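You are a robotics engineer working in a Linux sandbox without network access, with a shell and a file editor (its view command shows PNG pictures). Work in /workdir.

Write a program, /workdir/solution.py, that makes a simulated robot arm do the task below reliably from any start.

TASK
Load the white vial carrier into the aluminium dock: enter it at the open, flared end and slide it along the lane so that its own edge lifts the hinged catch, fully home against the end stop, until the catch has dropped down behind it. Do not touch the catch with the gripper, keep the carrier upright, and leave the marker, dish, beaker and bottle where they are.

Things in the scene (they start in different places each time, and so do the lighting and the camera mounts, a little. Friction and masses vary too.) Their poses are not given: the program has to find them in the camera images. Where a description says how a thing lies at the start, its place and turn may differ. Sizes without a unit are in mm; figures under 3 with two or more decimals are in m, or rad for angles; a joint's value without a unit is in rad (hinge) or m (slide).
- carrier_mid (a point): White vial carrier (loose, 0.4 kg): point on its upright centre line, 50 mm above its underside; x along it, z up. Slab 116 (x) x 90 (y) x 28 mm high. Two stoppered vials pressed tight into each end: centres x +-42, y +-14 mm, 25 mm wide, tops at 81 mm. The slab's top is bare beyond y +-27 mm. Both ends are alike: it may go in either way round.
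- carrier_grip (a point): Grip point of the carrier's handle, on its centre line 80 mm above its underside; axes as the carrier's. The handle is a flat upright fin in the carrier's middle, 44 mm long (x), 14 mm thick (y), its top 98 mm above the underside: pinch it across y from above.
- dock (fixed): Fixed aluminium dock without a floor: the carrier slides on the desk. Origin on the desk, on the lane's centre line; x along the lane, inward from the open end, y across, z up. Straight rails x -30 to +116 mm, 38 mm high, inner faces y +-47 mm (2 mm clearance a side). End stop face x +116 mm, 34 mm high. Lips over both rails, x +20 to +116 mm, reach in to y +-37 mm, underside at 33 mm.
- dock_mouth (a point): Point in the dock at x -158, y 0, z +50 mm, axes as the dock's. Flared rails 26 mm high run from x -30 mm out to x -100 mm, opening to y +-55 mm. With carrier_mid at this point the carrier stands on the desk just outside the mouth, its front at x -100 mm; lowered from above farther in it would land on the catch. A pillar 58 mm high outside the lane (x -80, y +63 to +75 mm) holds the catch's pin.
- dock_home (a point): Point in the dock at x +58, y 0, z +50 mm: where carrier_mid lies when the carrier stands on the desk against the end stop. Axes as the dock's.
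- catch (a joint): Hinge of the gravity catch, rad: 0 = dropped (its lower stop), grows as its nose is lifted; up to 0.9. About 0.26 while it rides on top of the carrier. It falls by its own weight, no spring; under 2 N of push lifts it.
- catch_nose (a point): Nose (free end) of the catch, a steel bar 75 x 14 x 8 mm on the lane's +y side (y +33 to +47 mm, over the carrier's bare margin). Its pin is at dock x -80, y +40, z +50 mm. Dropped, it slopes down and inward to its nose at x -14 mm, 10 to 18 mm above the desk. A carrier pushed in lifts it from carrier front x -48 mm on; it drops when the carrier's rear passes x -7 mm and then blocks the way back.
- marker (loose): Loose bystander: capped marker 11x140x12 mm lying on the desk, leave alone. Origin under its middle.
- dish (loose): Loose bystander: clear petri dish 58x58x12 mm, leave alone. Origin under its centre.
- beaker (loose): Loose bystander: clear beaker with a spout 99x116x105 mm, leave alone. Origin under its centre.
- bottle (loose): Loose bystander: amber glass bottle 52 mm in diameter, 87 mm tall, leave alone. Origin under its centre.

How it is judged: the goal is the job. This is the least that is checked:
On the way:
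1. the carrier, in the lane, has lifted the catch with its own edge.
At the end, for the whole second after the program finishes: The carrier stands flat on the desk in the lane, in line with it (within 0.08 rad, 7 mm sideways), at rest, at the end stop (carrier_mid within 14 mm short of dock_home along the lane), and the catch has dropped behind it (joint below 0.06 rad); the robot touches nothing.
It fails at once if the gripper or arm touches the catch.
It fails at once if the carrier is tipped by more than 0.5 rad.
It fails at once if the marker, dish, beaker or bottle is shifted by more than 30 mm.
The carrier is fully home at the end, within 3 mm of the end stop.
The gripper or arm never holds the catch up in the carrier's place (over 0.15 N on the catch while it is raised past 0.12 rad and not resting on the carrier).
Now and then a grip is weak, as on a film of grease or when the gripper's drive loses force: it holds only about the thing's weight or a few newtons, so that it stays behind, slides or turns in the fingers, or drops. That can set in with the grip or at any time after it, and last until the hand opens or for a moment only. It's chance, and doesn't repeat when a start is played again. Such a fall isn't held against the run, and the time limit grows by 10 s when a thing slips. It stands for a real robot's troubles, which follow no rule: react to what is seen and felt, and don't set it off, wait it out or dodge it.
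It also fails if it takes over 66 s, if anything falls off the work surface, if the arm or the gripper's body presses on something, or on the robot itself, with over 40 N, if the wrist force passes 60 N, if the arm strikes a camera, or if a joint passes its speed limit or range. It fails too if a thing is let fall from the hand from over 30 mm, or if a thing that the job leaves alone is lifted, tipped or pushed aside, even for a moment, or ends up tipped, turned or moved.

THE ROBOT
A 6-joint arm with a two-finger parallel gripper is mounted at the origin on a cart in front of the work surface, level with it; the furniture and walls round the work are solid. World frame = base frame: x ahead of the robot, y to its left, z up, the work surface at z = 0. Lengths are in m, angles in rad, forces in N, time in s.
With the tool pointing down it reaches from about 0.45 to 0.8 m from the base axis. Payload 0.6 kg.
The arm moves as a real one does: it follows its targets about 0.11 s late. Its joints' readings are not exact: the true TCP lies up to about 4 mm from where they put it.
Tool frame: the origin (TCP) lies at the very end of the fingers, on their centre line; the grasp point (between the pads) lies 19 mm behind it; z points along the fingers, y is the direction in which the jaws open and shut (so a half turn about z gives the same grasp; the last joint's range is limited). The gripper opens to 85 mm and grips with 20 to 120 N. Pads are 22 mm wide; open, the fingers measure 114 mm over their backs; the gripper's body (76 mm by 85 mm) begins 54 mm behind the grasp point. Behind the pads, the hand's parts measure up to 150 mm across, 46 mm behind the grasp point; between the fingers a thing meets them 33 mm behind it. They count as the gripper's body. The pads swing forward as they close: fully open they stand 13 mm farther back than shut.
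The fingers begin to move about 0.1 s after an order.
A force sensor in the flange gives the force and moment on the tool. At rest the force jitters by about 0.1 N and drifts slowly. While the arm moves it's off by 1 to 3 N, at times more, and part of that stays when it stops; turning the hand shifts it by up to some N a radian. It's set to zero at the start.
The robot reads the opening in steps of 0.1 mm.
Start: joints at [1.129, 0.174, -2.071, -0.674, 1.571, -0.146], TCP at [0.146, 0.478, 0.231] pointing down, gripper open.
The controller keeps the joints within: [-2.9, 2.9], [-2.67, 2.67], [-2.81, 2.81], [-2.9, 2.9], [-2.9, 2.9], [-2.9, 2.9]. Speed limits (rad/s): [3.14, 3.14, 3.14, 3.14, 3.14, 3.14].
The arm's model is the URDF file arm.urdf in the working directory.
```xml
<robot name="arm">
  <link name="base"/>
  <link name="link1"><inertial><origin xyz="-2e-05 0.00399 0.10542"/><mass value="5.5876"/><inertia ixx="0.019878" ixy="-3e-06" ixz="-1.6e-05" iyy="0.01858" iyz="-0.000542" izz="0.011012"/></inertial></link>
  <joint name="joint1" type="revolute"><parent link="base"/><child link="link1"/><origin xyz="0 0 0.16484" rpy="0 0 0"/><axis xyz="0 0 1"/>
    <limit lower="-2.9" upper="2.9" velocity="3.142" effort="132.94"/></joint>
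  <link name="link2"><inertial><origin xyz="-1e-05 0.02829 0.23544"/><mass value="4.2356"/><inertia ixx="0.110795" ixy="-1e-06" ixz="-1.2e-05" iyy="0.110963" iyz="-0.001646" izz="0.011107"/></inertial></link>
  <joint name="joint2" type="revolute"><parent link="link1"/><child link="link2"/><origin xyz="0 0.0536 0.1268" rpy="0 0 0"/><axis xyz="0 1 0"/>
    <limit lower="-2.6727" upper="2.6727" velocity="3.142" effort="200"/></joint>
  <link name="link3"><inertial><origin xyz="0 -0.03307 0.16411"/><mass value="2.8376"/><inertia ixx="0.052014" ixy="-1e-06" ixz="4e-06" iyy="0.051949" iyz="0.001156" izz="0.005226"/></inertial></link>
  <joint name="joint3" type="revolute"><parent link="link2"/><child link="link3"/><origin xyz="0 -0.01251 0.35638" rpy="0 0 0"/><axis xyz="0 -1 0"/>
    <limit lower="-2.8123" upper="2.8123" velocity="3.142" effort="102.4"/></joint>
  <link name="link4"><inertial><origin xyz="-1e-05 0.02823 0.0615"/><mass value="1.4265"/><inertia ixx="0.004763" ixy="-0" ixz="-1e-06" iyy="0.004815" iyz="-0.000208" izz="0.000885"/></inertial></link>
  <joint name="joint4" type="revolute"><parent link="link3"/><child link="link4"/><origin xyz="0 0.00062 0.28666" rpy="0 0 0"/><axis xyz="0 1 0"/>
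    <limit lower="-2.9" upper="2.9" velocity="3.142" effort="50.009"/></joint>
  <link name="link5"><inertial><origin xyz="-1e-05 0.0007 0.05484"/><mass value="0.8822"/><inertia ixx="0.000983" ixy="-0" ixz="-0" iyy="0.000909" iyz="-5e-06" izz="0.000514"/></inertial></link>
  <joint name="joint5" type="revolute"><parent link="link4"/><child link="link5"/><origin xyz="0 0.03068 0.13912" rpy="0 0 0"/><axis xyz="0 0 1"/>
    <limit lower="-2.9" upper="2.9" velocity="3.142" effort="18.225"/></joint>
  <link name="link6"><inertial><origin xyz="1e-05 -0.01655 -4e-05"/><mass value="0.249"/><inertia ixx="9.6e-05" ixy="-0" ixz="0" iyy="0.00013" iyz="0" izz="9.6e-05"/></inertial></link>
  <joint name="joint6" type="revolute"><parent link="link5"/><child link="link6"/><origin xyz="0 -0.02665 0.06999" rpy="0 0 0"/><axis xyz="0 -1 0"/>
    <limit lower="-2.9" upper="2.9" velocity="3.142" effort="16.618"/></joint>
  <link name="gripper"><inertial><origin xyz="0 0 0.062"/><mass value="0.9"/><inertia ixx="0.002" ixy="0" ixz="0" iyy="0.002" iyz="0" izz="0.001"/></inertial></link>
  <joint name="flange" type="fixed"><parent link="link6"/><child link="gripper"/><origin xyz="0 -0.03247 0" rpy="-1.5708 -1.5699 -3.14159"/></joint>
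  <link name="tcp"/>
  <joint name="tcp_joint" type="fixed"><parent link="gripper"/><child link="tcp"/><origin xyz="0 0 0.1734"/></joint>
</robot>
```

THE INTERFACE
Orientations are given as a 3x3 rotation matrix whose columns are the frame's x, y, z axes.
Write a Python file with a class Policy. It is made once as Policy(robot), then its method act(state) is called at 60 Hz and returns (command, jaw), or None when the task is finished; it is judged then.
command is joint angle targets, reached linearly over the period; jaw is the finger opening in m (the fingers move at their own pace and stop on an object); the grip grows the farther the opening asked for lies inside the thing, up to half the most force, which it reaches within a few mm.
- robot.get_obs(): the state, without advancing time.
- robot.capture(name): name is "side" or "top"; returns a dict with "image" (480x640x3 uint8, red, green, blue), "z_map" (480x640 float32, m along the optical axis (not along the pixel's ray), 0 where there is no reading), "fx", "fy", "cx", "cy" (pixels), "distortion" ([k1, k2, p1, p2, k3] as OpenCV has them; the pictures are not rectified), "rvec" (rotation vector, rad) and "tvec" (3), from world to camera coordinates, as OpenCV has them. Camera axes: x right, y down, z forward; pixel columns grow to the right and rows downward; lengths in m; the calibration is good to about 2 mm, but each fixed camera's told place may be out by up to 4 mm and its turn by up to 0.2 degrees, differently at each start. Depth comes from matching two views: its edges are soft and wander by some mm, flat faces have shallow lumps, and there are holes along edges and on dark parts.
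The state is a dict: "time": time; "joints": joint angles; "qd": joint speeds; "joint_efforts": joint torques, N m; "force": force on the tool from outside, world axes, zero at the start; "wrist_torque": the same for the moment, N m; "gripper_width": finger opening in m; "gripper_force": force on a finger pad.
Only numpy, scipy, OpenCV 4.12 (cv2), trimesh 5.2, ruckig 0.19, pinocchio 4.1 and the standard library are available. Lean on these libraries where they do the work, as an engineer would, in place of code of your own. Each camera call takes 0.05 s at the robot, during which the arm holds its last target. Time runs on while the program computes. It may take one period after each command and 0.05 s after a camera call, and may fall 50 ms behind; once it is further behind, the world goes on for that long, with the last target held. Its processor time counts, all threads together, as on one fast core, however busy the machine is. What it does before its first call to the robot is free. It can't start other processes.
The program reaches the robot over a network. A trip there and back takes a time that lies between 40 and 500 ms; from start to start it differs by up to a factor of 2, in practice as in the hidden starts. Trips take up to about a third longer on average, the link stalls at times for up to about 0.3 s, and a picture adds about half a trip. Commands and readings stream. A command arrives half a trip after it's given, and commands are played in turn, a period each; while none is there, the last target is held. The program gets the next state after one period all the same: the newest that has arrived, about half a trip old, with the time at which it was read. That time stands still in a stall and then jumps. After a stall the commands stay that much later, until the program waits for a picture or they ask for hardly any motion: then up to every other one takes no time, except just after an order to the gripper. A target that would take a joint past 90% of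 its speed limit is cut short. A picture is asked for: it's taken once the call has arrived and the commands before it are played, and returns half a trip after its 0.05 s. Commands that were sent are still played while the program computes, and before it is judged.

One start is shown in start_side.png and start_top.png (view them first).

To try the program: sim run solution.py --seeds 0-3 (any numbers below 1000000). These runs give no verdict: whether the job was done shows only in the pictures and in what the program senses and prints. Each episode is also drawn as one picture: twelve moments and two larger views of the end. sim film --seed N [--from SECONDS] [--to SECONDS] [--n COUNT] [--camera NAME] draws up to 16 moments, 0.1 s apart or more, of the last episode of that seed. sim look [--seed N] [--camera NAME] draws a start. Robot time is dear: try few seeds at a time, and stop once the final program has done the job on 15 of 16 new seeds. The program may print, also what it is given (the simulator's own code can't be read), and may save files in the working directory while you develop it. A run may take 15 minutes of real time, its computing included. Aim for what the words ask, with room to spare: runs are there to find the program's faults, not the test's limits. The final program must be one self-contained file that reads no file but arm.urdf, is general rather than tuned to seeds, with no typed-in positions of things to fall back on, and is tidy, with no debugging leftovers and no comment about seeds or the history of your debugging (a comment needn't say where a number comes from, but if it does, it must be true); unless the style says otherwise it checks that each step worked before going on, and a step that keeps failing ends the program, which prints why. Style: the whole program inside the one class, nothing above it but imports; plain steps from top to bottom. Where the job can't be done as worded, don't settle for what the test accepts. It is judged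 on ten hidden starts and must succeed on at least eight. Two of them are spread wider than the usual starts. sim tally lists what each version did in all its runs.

View /workdir/start_side.png

View /workdir/start_top.png

```bash
cd /workdir; ls -la; sim --help; sim run --help; sim look --help; sim film --help; nproc; python -V
```

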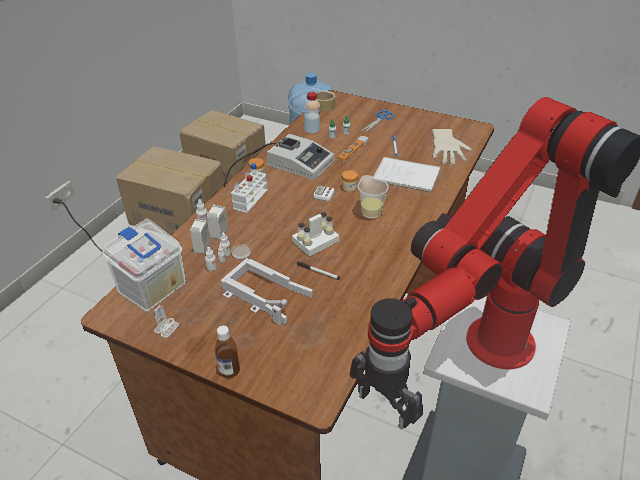

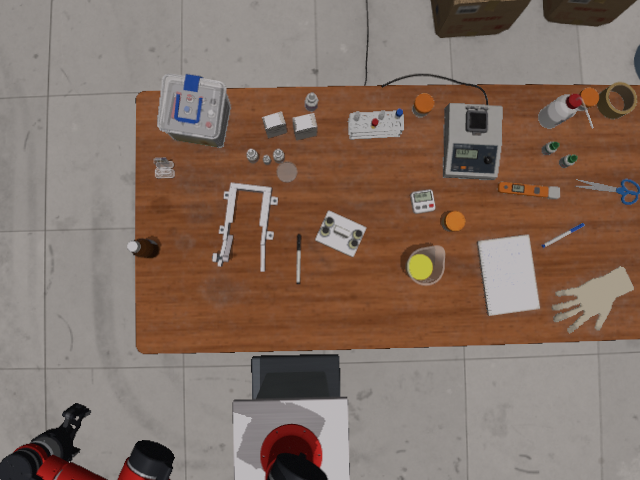

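```text
total 744
drwxr-xr-x  3 agent agent   4096 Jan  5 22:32 .
drwxr-xr-x 23 root  root    4096 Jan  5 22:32 ..
-rw-r--r--  1 agent agent   3061 Jan  1  1970 arm.urdf
drwxr-xr-x  2 agent agent   4096 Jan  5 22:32 pics
-rw-r--r--  1 agent agent 403080 Jan  1  1970 start_side.png
-rw-r--r--  1 agent agent 337477 Jan  1  1970 start_top.png
usage: sim [-h] {run,look,film,tally} ...

positional arguments:
  {run,look,film,tally}

options:
  -h, --help            show this help message and exit
usage: sim run [-h] [--seeds SEEDS] [--film] program

positional arguments:
  program

options:
  -h, --help     show this help message and exit
  --seeds SEEDS
  --film
usage: sim look [-h] [--seed SEED] [--camera CAMERA]

options:
  -h, --help       show this help message and exit
  --seed SEED
  --camera CAMERA
usage: sim film [-h] [--seed SEED] [--from START] [--to STOP] [--n N]
                [--camera CAMERA]

options:
  -h, --help       show this help message and exit
  --seed SEED
  --from START
  --to STOP
  --n N
  --camera CAMERA
4
Python 3.13.15
```

```bash
cd /workdir; mkdir -p data; cat > grab.py <<'E'
import numpy as np, pickle, time
class Policy:
    def __init__(s, robot):
        s.r=robot
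    def act(s, st):
        d={'st':st}
        for k,n in enumerate(['top','top','side','side']):
            d[n+str(k%2)]=s.r.capture(n)
            print(s.r.get_obs()['time'])
        print(st)
        pickle.dump(d,open('data/g%d.pkl'%time.time_ns(),'wb'))
        return None
E
sim run grab.py --seeds 0-7; ls data pics
```

```text
seed 0: ran (2.05 s)
  peaks (forces smoothed over 0.04 s; joint_speed as a share of its limit): {'wrist_N': 0.43, 'joint_speed': 0.0}
  printed:
    0.1333
    0.375
    0.55
    0.7
    {'time': 0.0, 'joints': array([ 1.12868927,  0.17953948, -2.07994473, -0.66850926,  1.57080492,
           -0.14624653]), 'qd': array([ 0.00204378, -0.00458548,  0.00381545, -0.00561367, -0.00209994,
           -0.00019429]), 'joint_efforts': array([-2.64542692e-02, -2.21814470e+01,  1.58635622e+01, -4.77207866e+00,
            1.12323047e-03,  2.05326924e-03]), 'force': array([0., 0., 0.]), 'wrist_torque': array([-6.89360063e-05, -9.69951632e-04,  5.86733829e-04]), 'gripper_force': 0.0, 'gripper_width': 0.08544600000000001}
seed 1: ran (1.95 s)
  peaks (forces smoothed over 0.04 s; joint_speed as a share of its limit): {'wrist_N': 0.43, 'joint_speed': 0.0}
  printed:
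    0.125
    0.2917
    0.45
    0.6083
    {'time': 0.0, 'joints': array([ 1.12871096,  0.17955936, -2.07997497, -0.66853085,  1.57081105,
           -0.14618916]), 'qd': array([ 0.00015266, -0.00325237,  0.00421879, -0.00458933,  0.00316244,
            0.00219187]), 'joint_efforts': array([-2.53413804e-02, -2.21881766e+01,  1.58661022e+01, -4.77131652e+00,
            6.79426393e-03,  4.77954235e-03]), 'force': array([0., 0., 0.]), 'wrist_torque': array([0.01124229, 0.00749443, 0.00423622]), 'gripper_force': 0.0, 'gripper_width': 0.08544600000000001}
seed 2: ran (2.29 s)
  peaks (forces smoothed over 0.04 s; joint_speed as a share of its limit): {'wrist_N': 0.43, 'joint_speed': 0.0}
  printed:
    0.2417
    0.4583
    0.6917
    0.9417
    {'time': 0.0, 'joints': array([ 1.12874016,  0.1795601 , -2.07996102, -0.66851129,  1.57078745,
           -0.14617176]), 'qd': array([-0.00018837, -0.00495979,  0.00829311, -0.00348882,  0.00183735,
           -0.00220514]), 'joint_efforts': array([-2.64358330e-02, -2.21927004e+01,  1.58633616e+01, -4.77218097e+00,
            1.58889839e-03, -3.69626735e-03]), 'force': array([0., 0., 0.]), 'wrist_torque': array([-0.00017258,  0.00163326,  0.00123163]), 'gripper_force': 0.0, 'gripper_width': 0.08544600000000001}
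seed 3: ran (2.08 s)
  peaks (forces smoothed over 0.04 s; joint_speed as a share of its limit): {'wrist_N': 0.43, 'joint_speed': 0.0}
  printed:
    0.1417
    0.325
    0.55
    0.7417
    {'time': 0.0, 'joints': array([ 1.12871912,  0.1795562 , -2.07998269, -0.66851375,  1.57084024,
           -0.14620059]), 'qd': array([-0.00063873, -0.00236808,  0.00685334, -0.00294445, -0.00035994,
           -0.00156293]), 'joint_efforts': array([-3.07311308e-02, -2.22003007e+01,  1.58622054e+01, -4.76642339e+00,
            4.01062549e-03, -7.35482650e-04]), 'force': array([0., 0., 0.]), 'wrist_torque': array([-0.00885043,  0.00138622,  0.00674691]), 'gripper_force': 0.0, 'gripper_width': 0.08544600000000001}
seed 4: ran (2.04 s)
  peaks (forces smoothed over 0.04 s; joint_speed as a share of its limit): {'wrist_N': 0.43, 'joint_speed': 0.0}
  printed:
    0.15
    0.3417
    0.5167
    0.6917
    {'time': 0.0, 'joints': array([ 1.12871608,  0.17956027, -2.07996715, -0.66849636,  1.57081557,
           -0.14620207]), 'qd': array([ 0.00037738, -0.00308687,  0.00577621, -0.0056962 , -0.0010819 ,
            0.00045622]), 'joint_efforts': array([-2.73308319e-02, -2.21966822e+01,  1.58621825e+01, -4.77014582e+00,
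           -3.00069715e-03, -2.80786275e-03]), 'force': array([0., 0., 0.]), 'wrist_torque': array([ 0.00157   , -0.00293642,  0.013741  ]), 'gripper_force': 0.0, 'gripper_width': 0.08544600000000001}
seed 5: ran (2.3 s)
  peaks (forces smoothed over 0.04 s; joint_speed as a share of its limit): {'wrist_N': 0.43, 'joint_speed': 0.0}
  printed:
    0.1167
    0.5083
    0.7167
    0.9333
    {'time': 0.0, 'joints': array([ 1.12872076,  0.17953727, -2.07997279, -0.66854683,  1.57081969,
           -0.14622932]), 'qd': array([ 0.00141936, -0.0008483 ,  0.00522082, -0.00691634,  0.00102315,
           -0.00023729]), 'joint_efforts': array([-2.68232050e-02, -2.22060881e+01,  1.58570422e+01, -4.76778044e+00,
           -4.37809467e-03,  2.38973034e-03]), 'force': array([0., 0., 0.]), 'wrist_torque': array([-0.01322421, -0.0046511 , -0.00112821]), 'gripper_force': 0.0, 'gripper_width': 0.08544600000000001}
seed 6: ran (2.13 s)
  peaks (forces smoothed over 0.04 s; joint_speed as a share of its limit): {'wrist_N': 0.43, 'joint_speed': 0.0}
  printed:
    0.15
    0.3917
    0.5833
    0.7833
    {'time': 0.0, 'joints': array([ 1.12868733,  0.17953371, -2.07997357, -0.66852306,  1.57078024,
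           -0.1461755 ]), 'qd': array([-0.00080211, -0.00137666,  0.00675553, -0.00591213, -0.0006958 ,
            0.00066024]), 'joint_efforts': array([-2.89266550e-02, -2.21972239e+01,  1.58630221e+01, -4.76533650e+00,
            6.50039406e-03,  2.29528998e-03]), 'force': array([0., 0., 0.]), 'wrist_torque': array([ 0.00163566, -0.00884985,  0.0061023 ]), 'gripper_force': 0.0, 'gripper_width': 0.08544600000000001}
seed 7: ran (2.21 s)
  peaks (forces smoothed over 0.04 s; joint_speed as a share of its limit): {'wrist_N': 0.43, 'joint_speed': 0.0}
  printed:
    0.2
    0.4
    0.6333
    0.825
    {'time': 0.0, 'joints': array([ 1.12869527,  0.17956101, -2.07997819, -0.66855516,  1.57081575,
           -0.1462223 ]), 'qd': array([-0.00041425, -0.00363115,  0.00669856, -0.00422923,  0.0024479 ,
           -0.00177506]), 'joint_efforts': array([-2.74640894e-02, -2.21914378e+01,  1.58588624e+01, -4.76044226e+00,
           -2.34343039e-03, -7.13651584e-03]), 'force': array([0., 0., 0.]), 'wrist_torque': array([ 0.01042888, -0.00363507, -0.00962903]), 'gripper_force': 0.0, 'gripper_width': 0.08544600000000001}
8 run
data:
g1799188620589516043.pkl
g1799188620728652040.pkl
g1799188620759329048.pkl
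g1799188620821354746.pkl
g1799188628684328687.pkl
g1799188628969322056.pkl
g1799188629227886824.pkl
g1799188629952057667.pkl

pics:
```

```bash
cd /workdir; cat > viz.py <<'E'
import numpy as np,cv2,pickle,glob
def cloud(c):
    K=np.array([[c['fx'],0,c['cx']],[0,c['fy'],c['cy']],[0,0,1]])
    u,v=np.meshgrid(np.arange(640.),np.arange(480.))
    n=cv2.undistortPoints(np.stack([u,v],-1).reshape(-1,1,2),K,np.array(c['distortion'])).reshape(480,640,2)
    P=np.dstack([n,np.ones((480,640))])*c['z_map'][...,None]
    R=cv2.Rodrigues(np.array(c['rvec'],float))[0]
    return (P-np.array(c['tvec']))@R
D=[pickle.load(open(f,'rb')) for f in sorted(glob.glob('data/g*.pkl'))]
if __name__=='__main__':
    for n in ['top0','side0']:
      for d in D[:3]:
        c=d[n];R=cv2.Rodrigues(np.array(c['rvec'],float))[0]
        print({k:v for k,v in c.items() if k not in('image','z_map')},-R.T@c['tvec'])
    ims=[cv2.resize(d['top0']['image'][70:370,110:510,::-1],None,fx=1.2,fy=1.2) for d in D]
    cv2.imwrite('a.png',np.vstack([np.hstack(ims[:4]),np.hstack(ims[4:8])]))
    rows=[]
    for n in ['top0','side0']:
        c=D[0][n];P=cloud(c);h=cv2.applyColorMap(np.clip((P[...,2]+.01)/.11*255,0,255).astype('u1'),cv2.COLORMAP_TURBO);h[c['z_map']==0]=0
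        s=np.s_[160:340,180:420]
        rows.append(cv2.resize(np.hstack([c['image'][s][...,::-1],h[s]]),None,fx=4,fy=4,interpolation=cv2.INTER_NEAREST))
        c2=D[0][n[:-1]+'1'];m=(c['z_map']>0)&(c2['z_map']>0)
        print(np.median(abs(c['z_map']-c2['z_map'])[s][m[s]]),np.percentile(P[s][...,2][m[s]],[16,50,70]),np.std(c['image']*1.-c2['image']))
    cv2.imwrite('b.png',np.vstack(rows))
E
python viz.py
```

View /workdir/a.png

View /workdir/b.png

```text
{'fx': 496.3660146783399, 'fy': 496.3660146783399, 'cx': 311.1169923283594, 'cy': 248.97127127487548, 'distortion': array([-0.06531427,  0.        ,  0.        ,  0.        ,  0.        ]), 'rvec': array([ 2.1842035 , -2.22664933,  0.05094713]), 'tvec': array([-0.05249724,  0.54954801,  1.36449151])} [ 0.49530336 -0.05227027  1.38511315]
{'fx': 496.3660146783399, 'fy': 496.3660146783399, 'cx': 311.1169923283594, 'cy': 248.97127127487548, 'distortion': array([-0.06531427,  0.        ,  0.        ,  0.        ,  0.        ]), 'rvec': array([ 2.18198315, -2.20985455,  0.04678495]), 'tvec': array([-0.04720435,  0.56090119,  1.38271761])} [ 0.49530503 -0.059389    1.40708645]
{'fx': 496.3660146783399, 'fy': 496.3660146783399, 'cx': 311.1169923283594, 'cy': 248.97127127487548, 'distortion': array([-0.06531427,  0.        ,  0.        ,  0.        ,  0.        ]), 'rvec': array([ 2.19448276, -2.18536881,  0.07117287]), 'tvec': array([-0.04518807,  0.57985642,  1.35390613])} [ 0.49305358 -0.0408247   1.38800892]
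{'fx': 589.9588622397009, 'fy': 589.9588622397009, 'cx': 315.5481297751604, 'cy': 242.63505374703337, 'distortion': array([0.00519988, 0.        , 0.        , 0.        , 0.        ]), 'rvec': array([ 0.59562361, -2.62304889,  1.20830616]), 'tvec': array([0.4652773 , 0.25144717, 1.51865613])} [-0.01914808  1.09280365  1.17959257]
{'fx': 589.9588622397009, 'fy': 589.9588622397009, 'cx': 315.5481297751604, 'cy': 242.63505374703337, 'distortion': array([0.00519988, 0.        , 0.        , 0.        , 0.        ]), 'rvec': array([ 0.69237921, -2.60099455,  1.20702722]), 'tvec': array([0.47034489, 0.27156465, 1.50004315])} [-0.03701594  1.08316913  1.17067313]
{'fx': 589.9588622397009, 'fy': 589.9588622397009, 'cx': 315.5481297751604, 'cy': 242.63505374703337, 'distortion': array([0.00519988, 0.        , 0.        , 0.        , 0.        ]), 'rvec': array([ 0.60520422, -2.60137957,  1.21756454]), 'tvec': array([0.4670927 , 0.25426798, 1.49639359])} [-0.03667458  1.08760415  1.15663036]
0.0030235052 [-0.00263848  0.00097995  0.00304913] 0.662046962953015
0.005179286 [-0.00654762 -0.00071424  0.00470589] 0.8991072458274325
```

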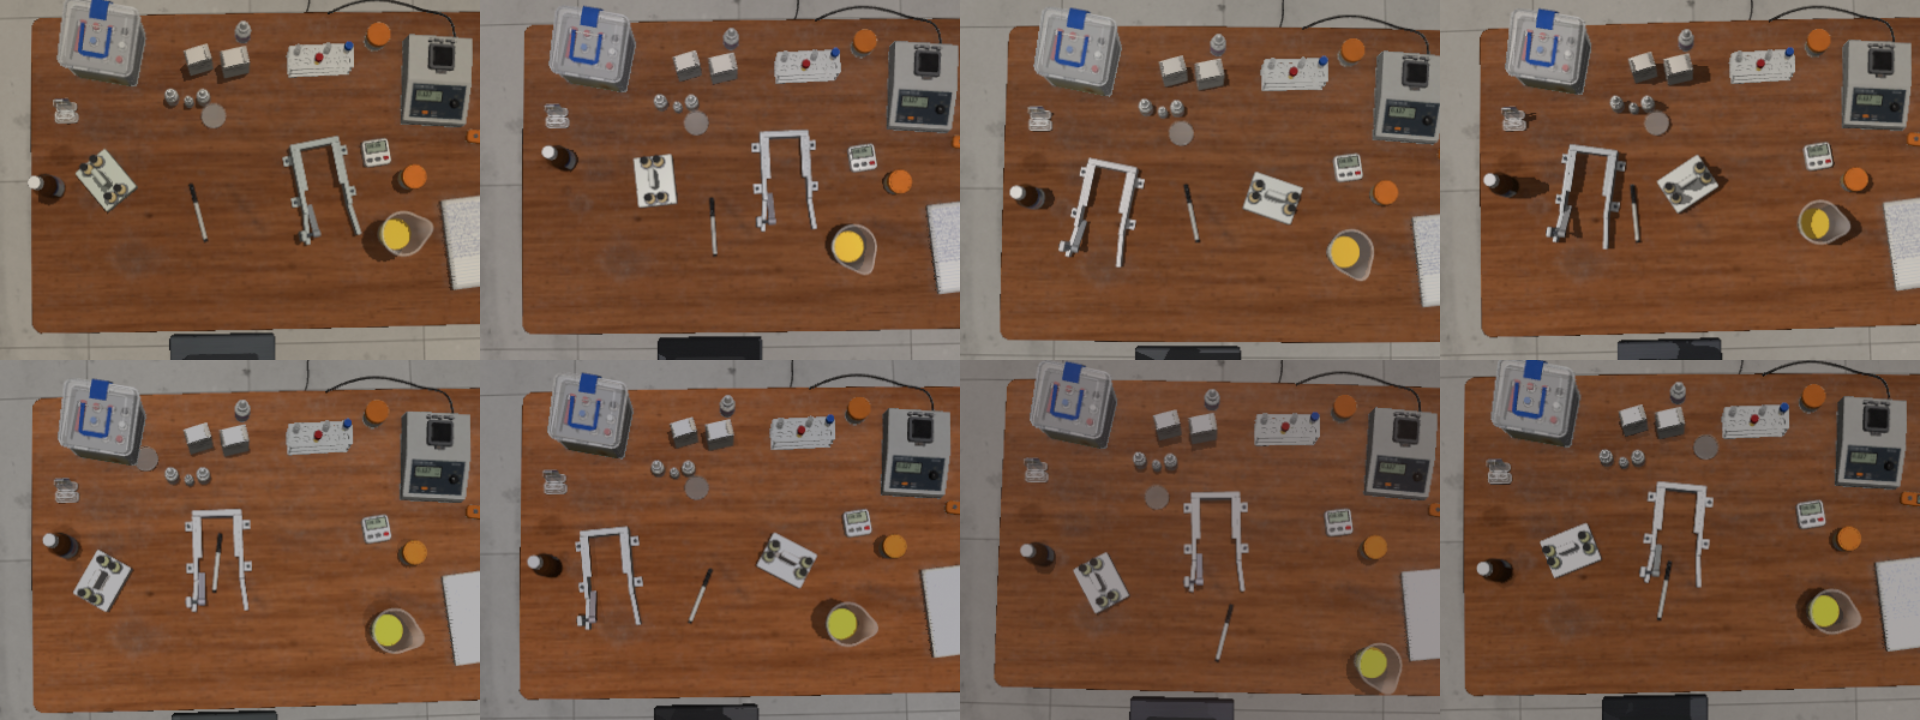

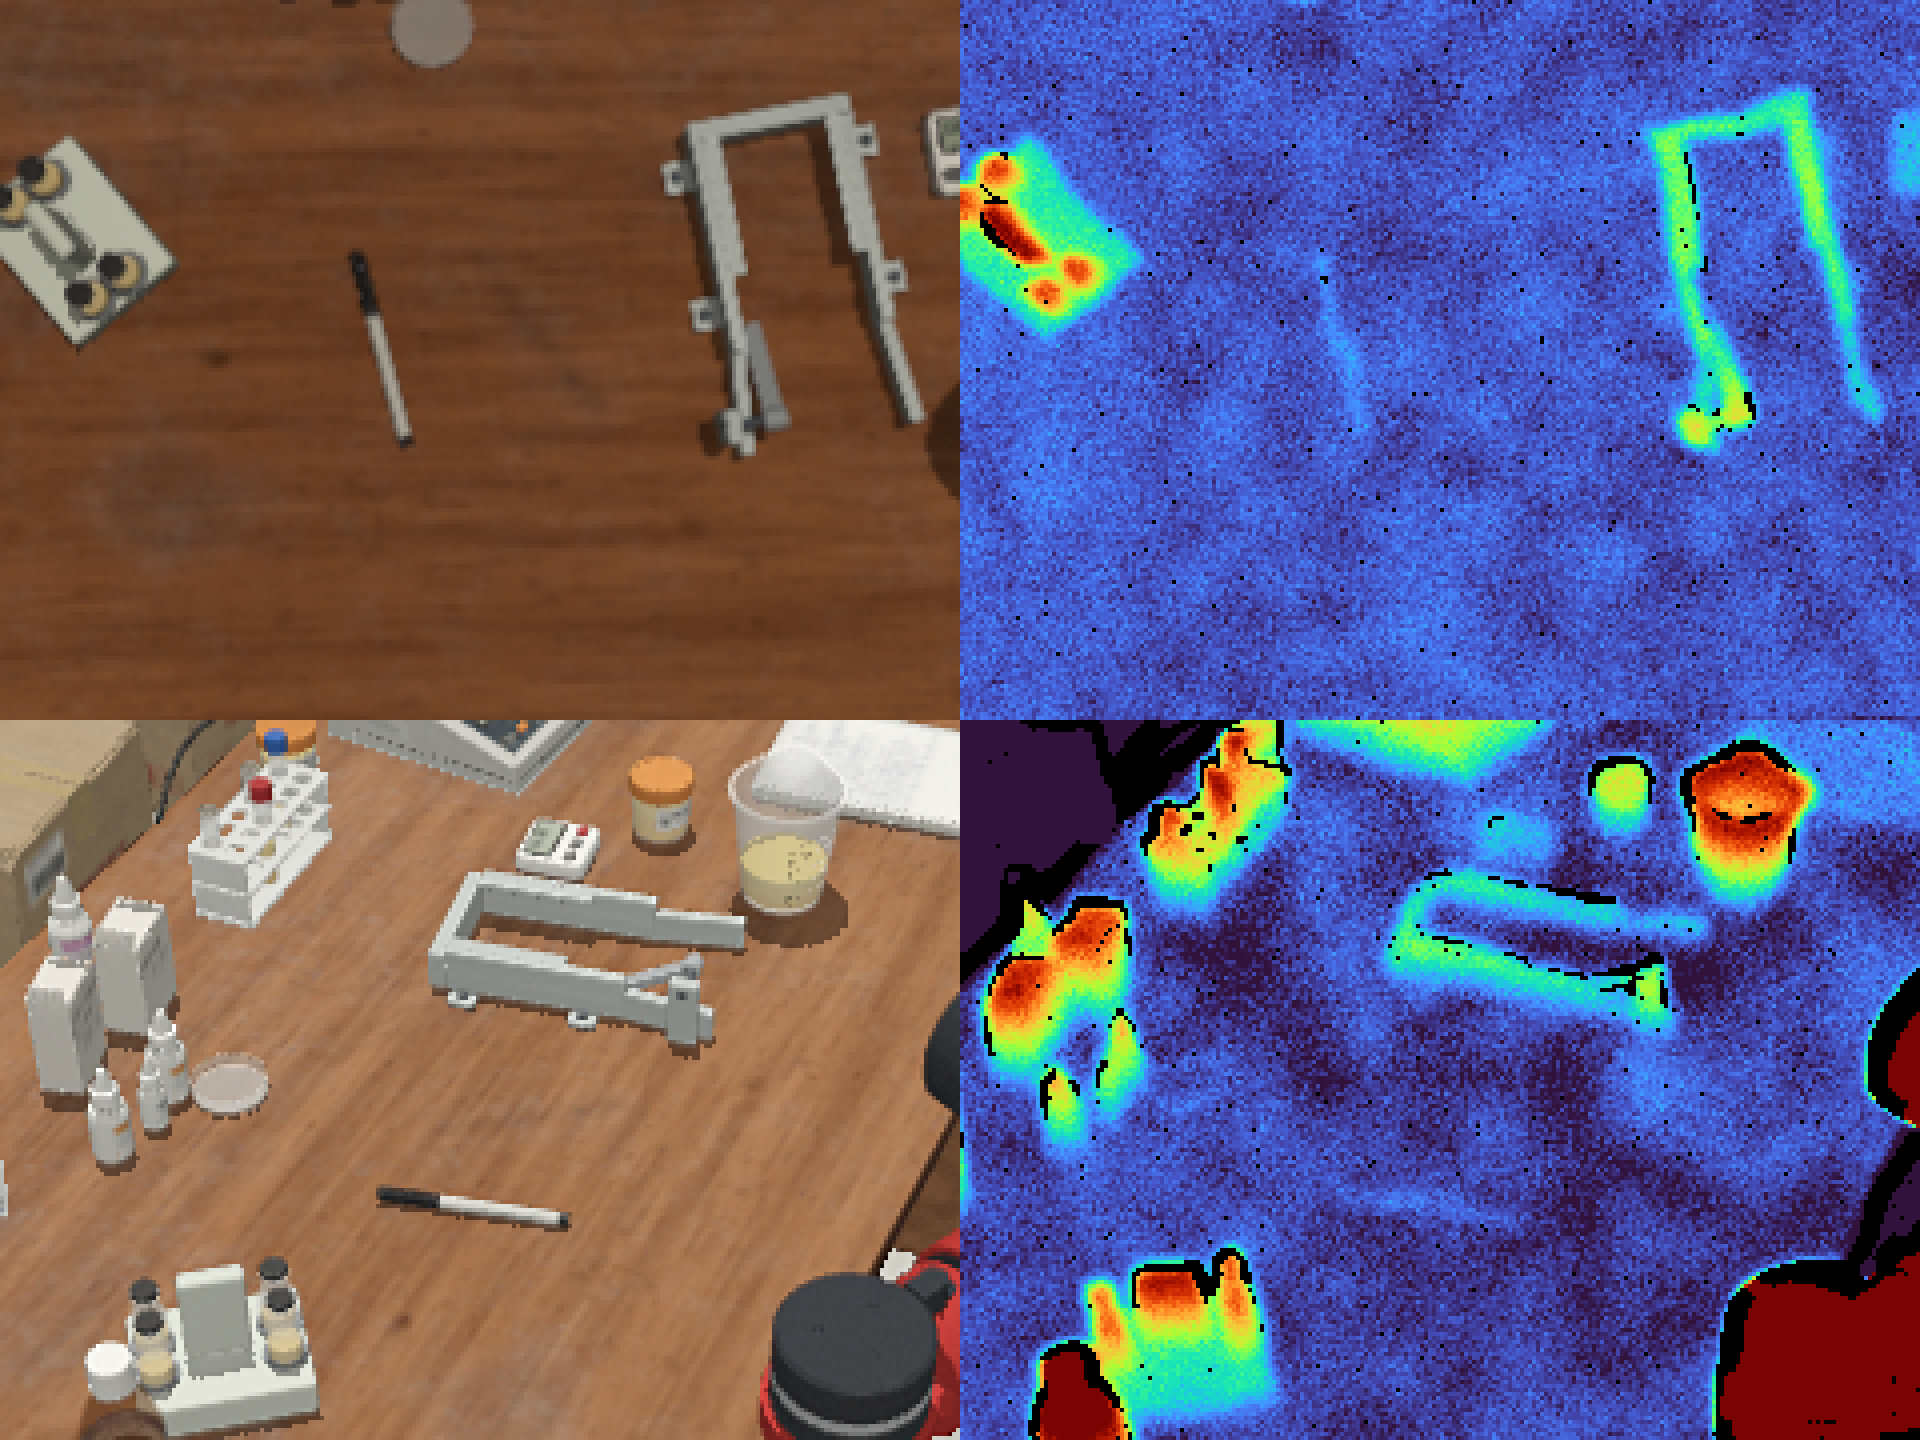

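```bash
cd /workdir; time sim look --seed 8 --camera top; ls pics; for s in $(seq 0 47); do sim look --seed $s --camera top >/dev/null; done; ls pics | head -60; sim tally
```

```text
picture: /workdir/pics/look_1.png
look_1.png
look_1.png
look_10.png
look_11.png
look_12.png
look_13.png
look_14.png
look_15.png
look_16.png
look_17.png
look_18.png
look_19.png
look_2.png
look_20.png
look_21.png
look_22.png
look_23.png
look_24.png
look_25.png
look_26.png
look_27.png
look_28.png
look_29.png
look_3.png
look_30.png
look_31.png
look_32.png
look_33.png
look_34.png
look_35.png
look_36.png
look_37.png
look_38.png
look_39.png
look_4.png
look_40.png
look_41.png
look_42.png
look_43.png
look_44.png
look_45.png
look_46.png
look_47.png
look_48.png
look_49.png
look_5.png
look_6.png
look_7.png
look_8.png
look_9.png
version 1, grab.py: 8 runs, on seeds 0-7; peak wrist force 0 N, highest fall 0 mm, largest shift of a thing to be left alone 0 mm
The program as it stands hasn't run.

real	0m2.954s
user	0m0.036s
sys	0m0.004s
```

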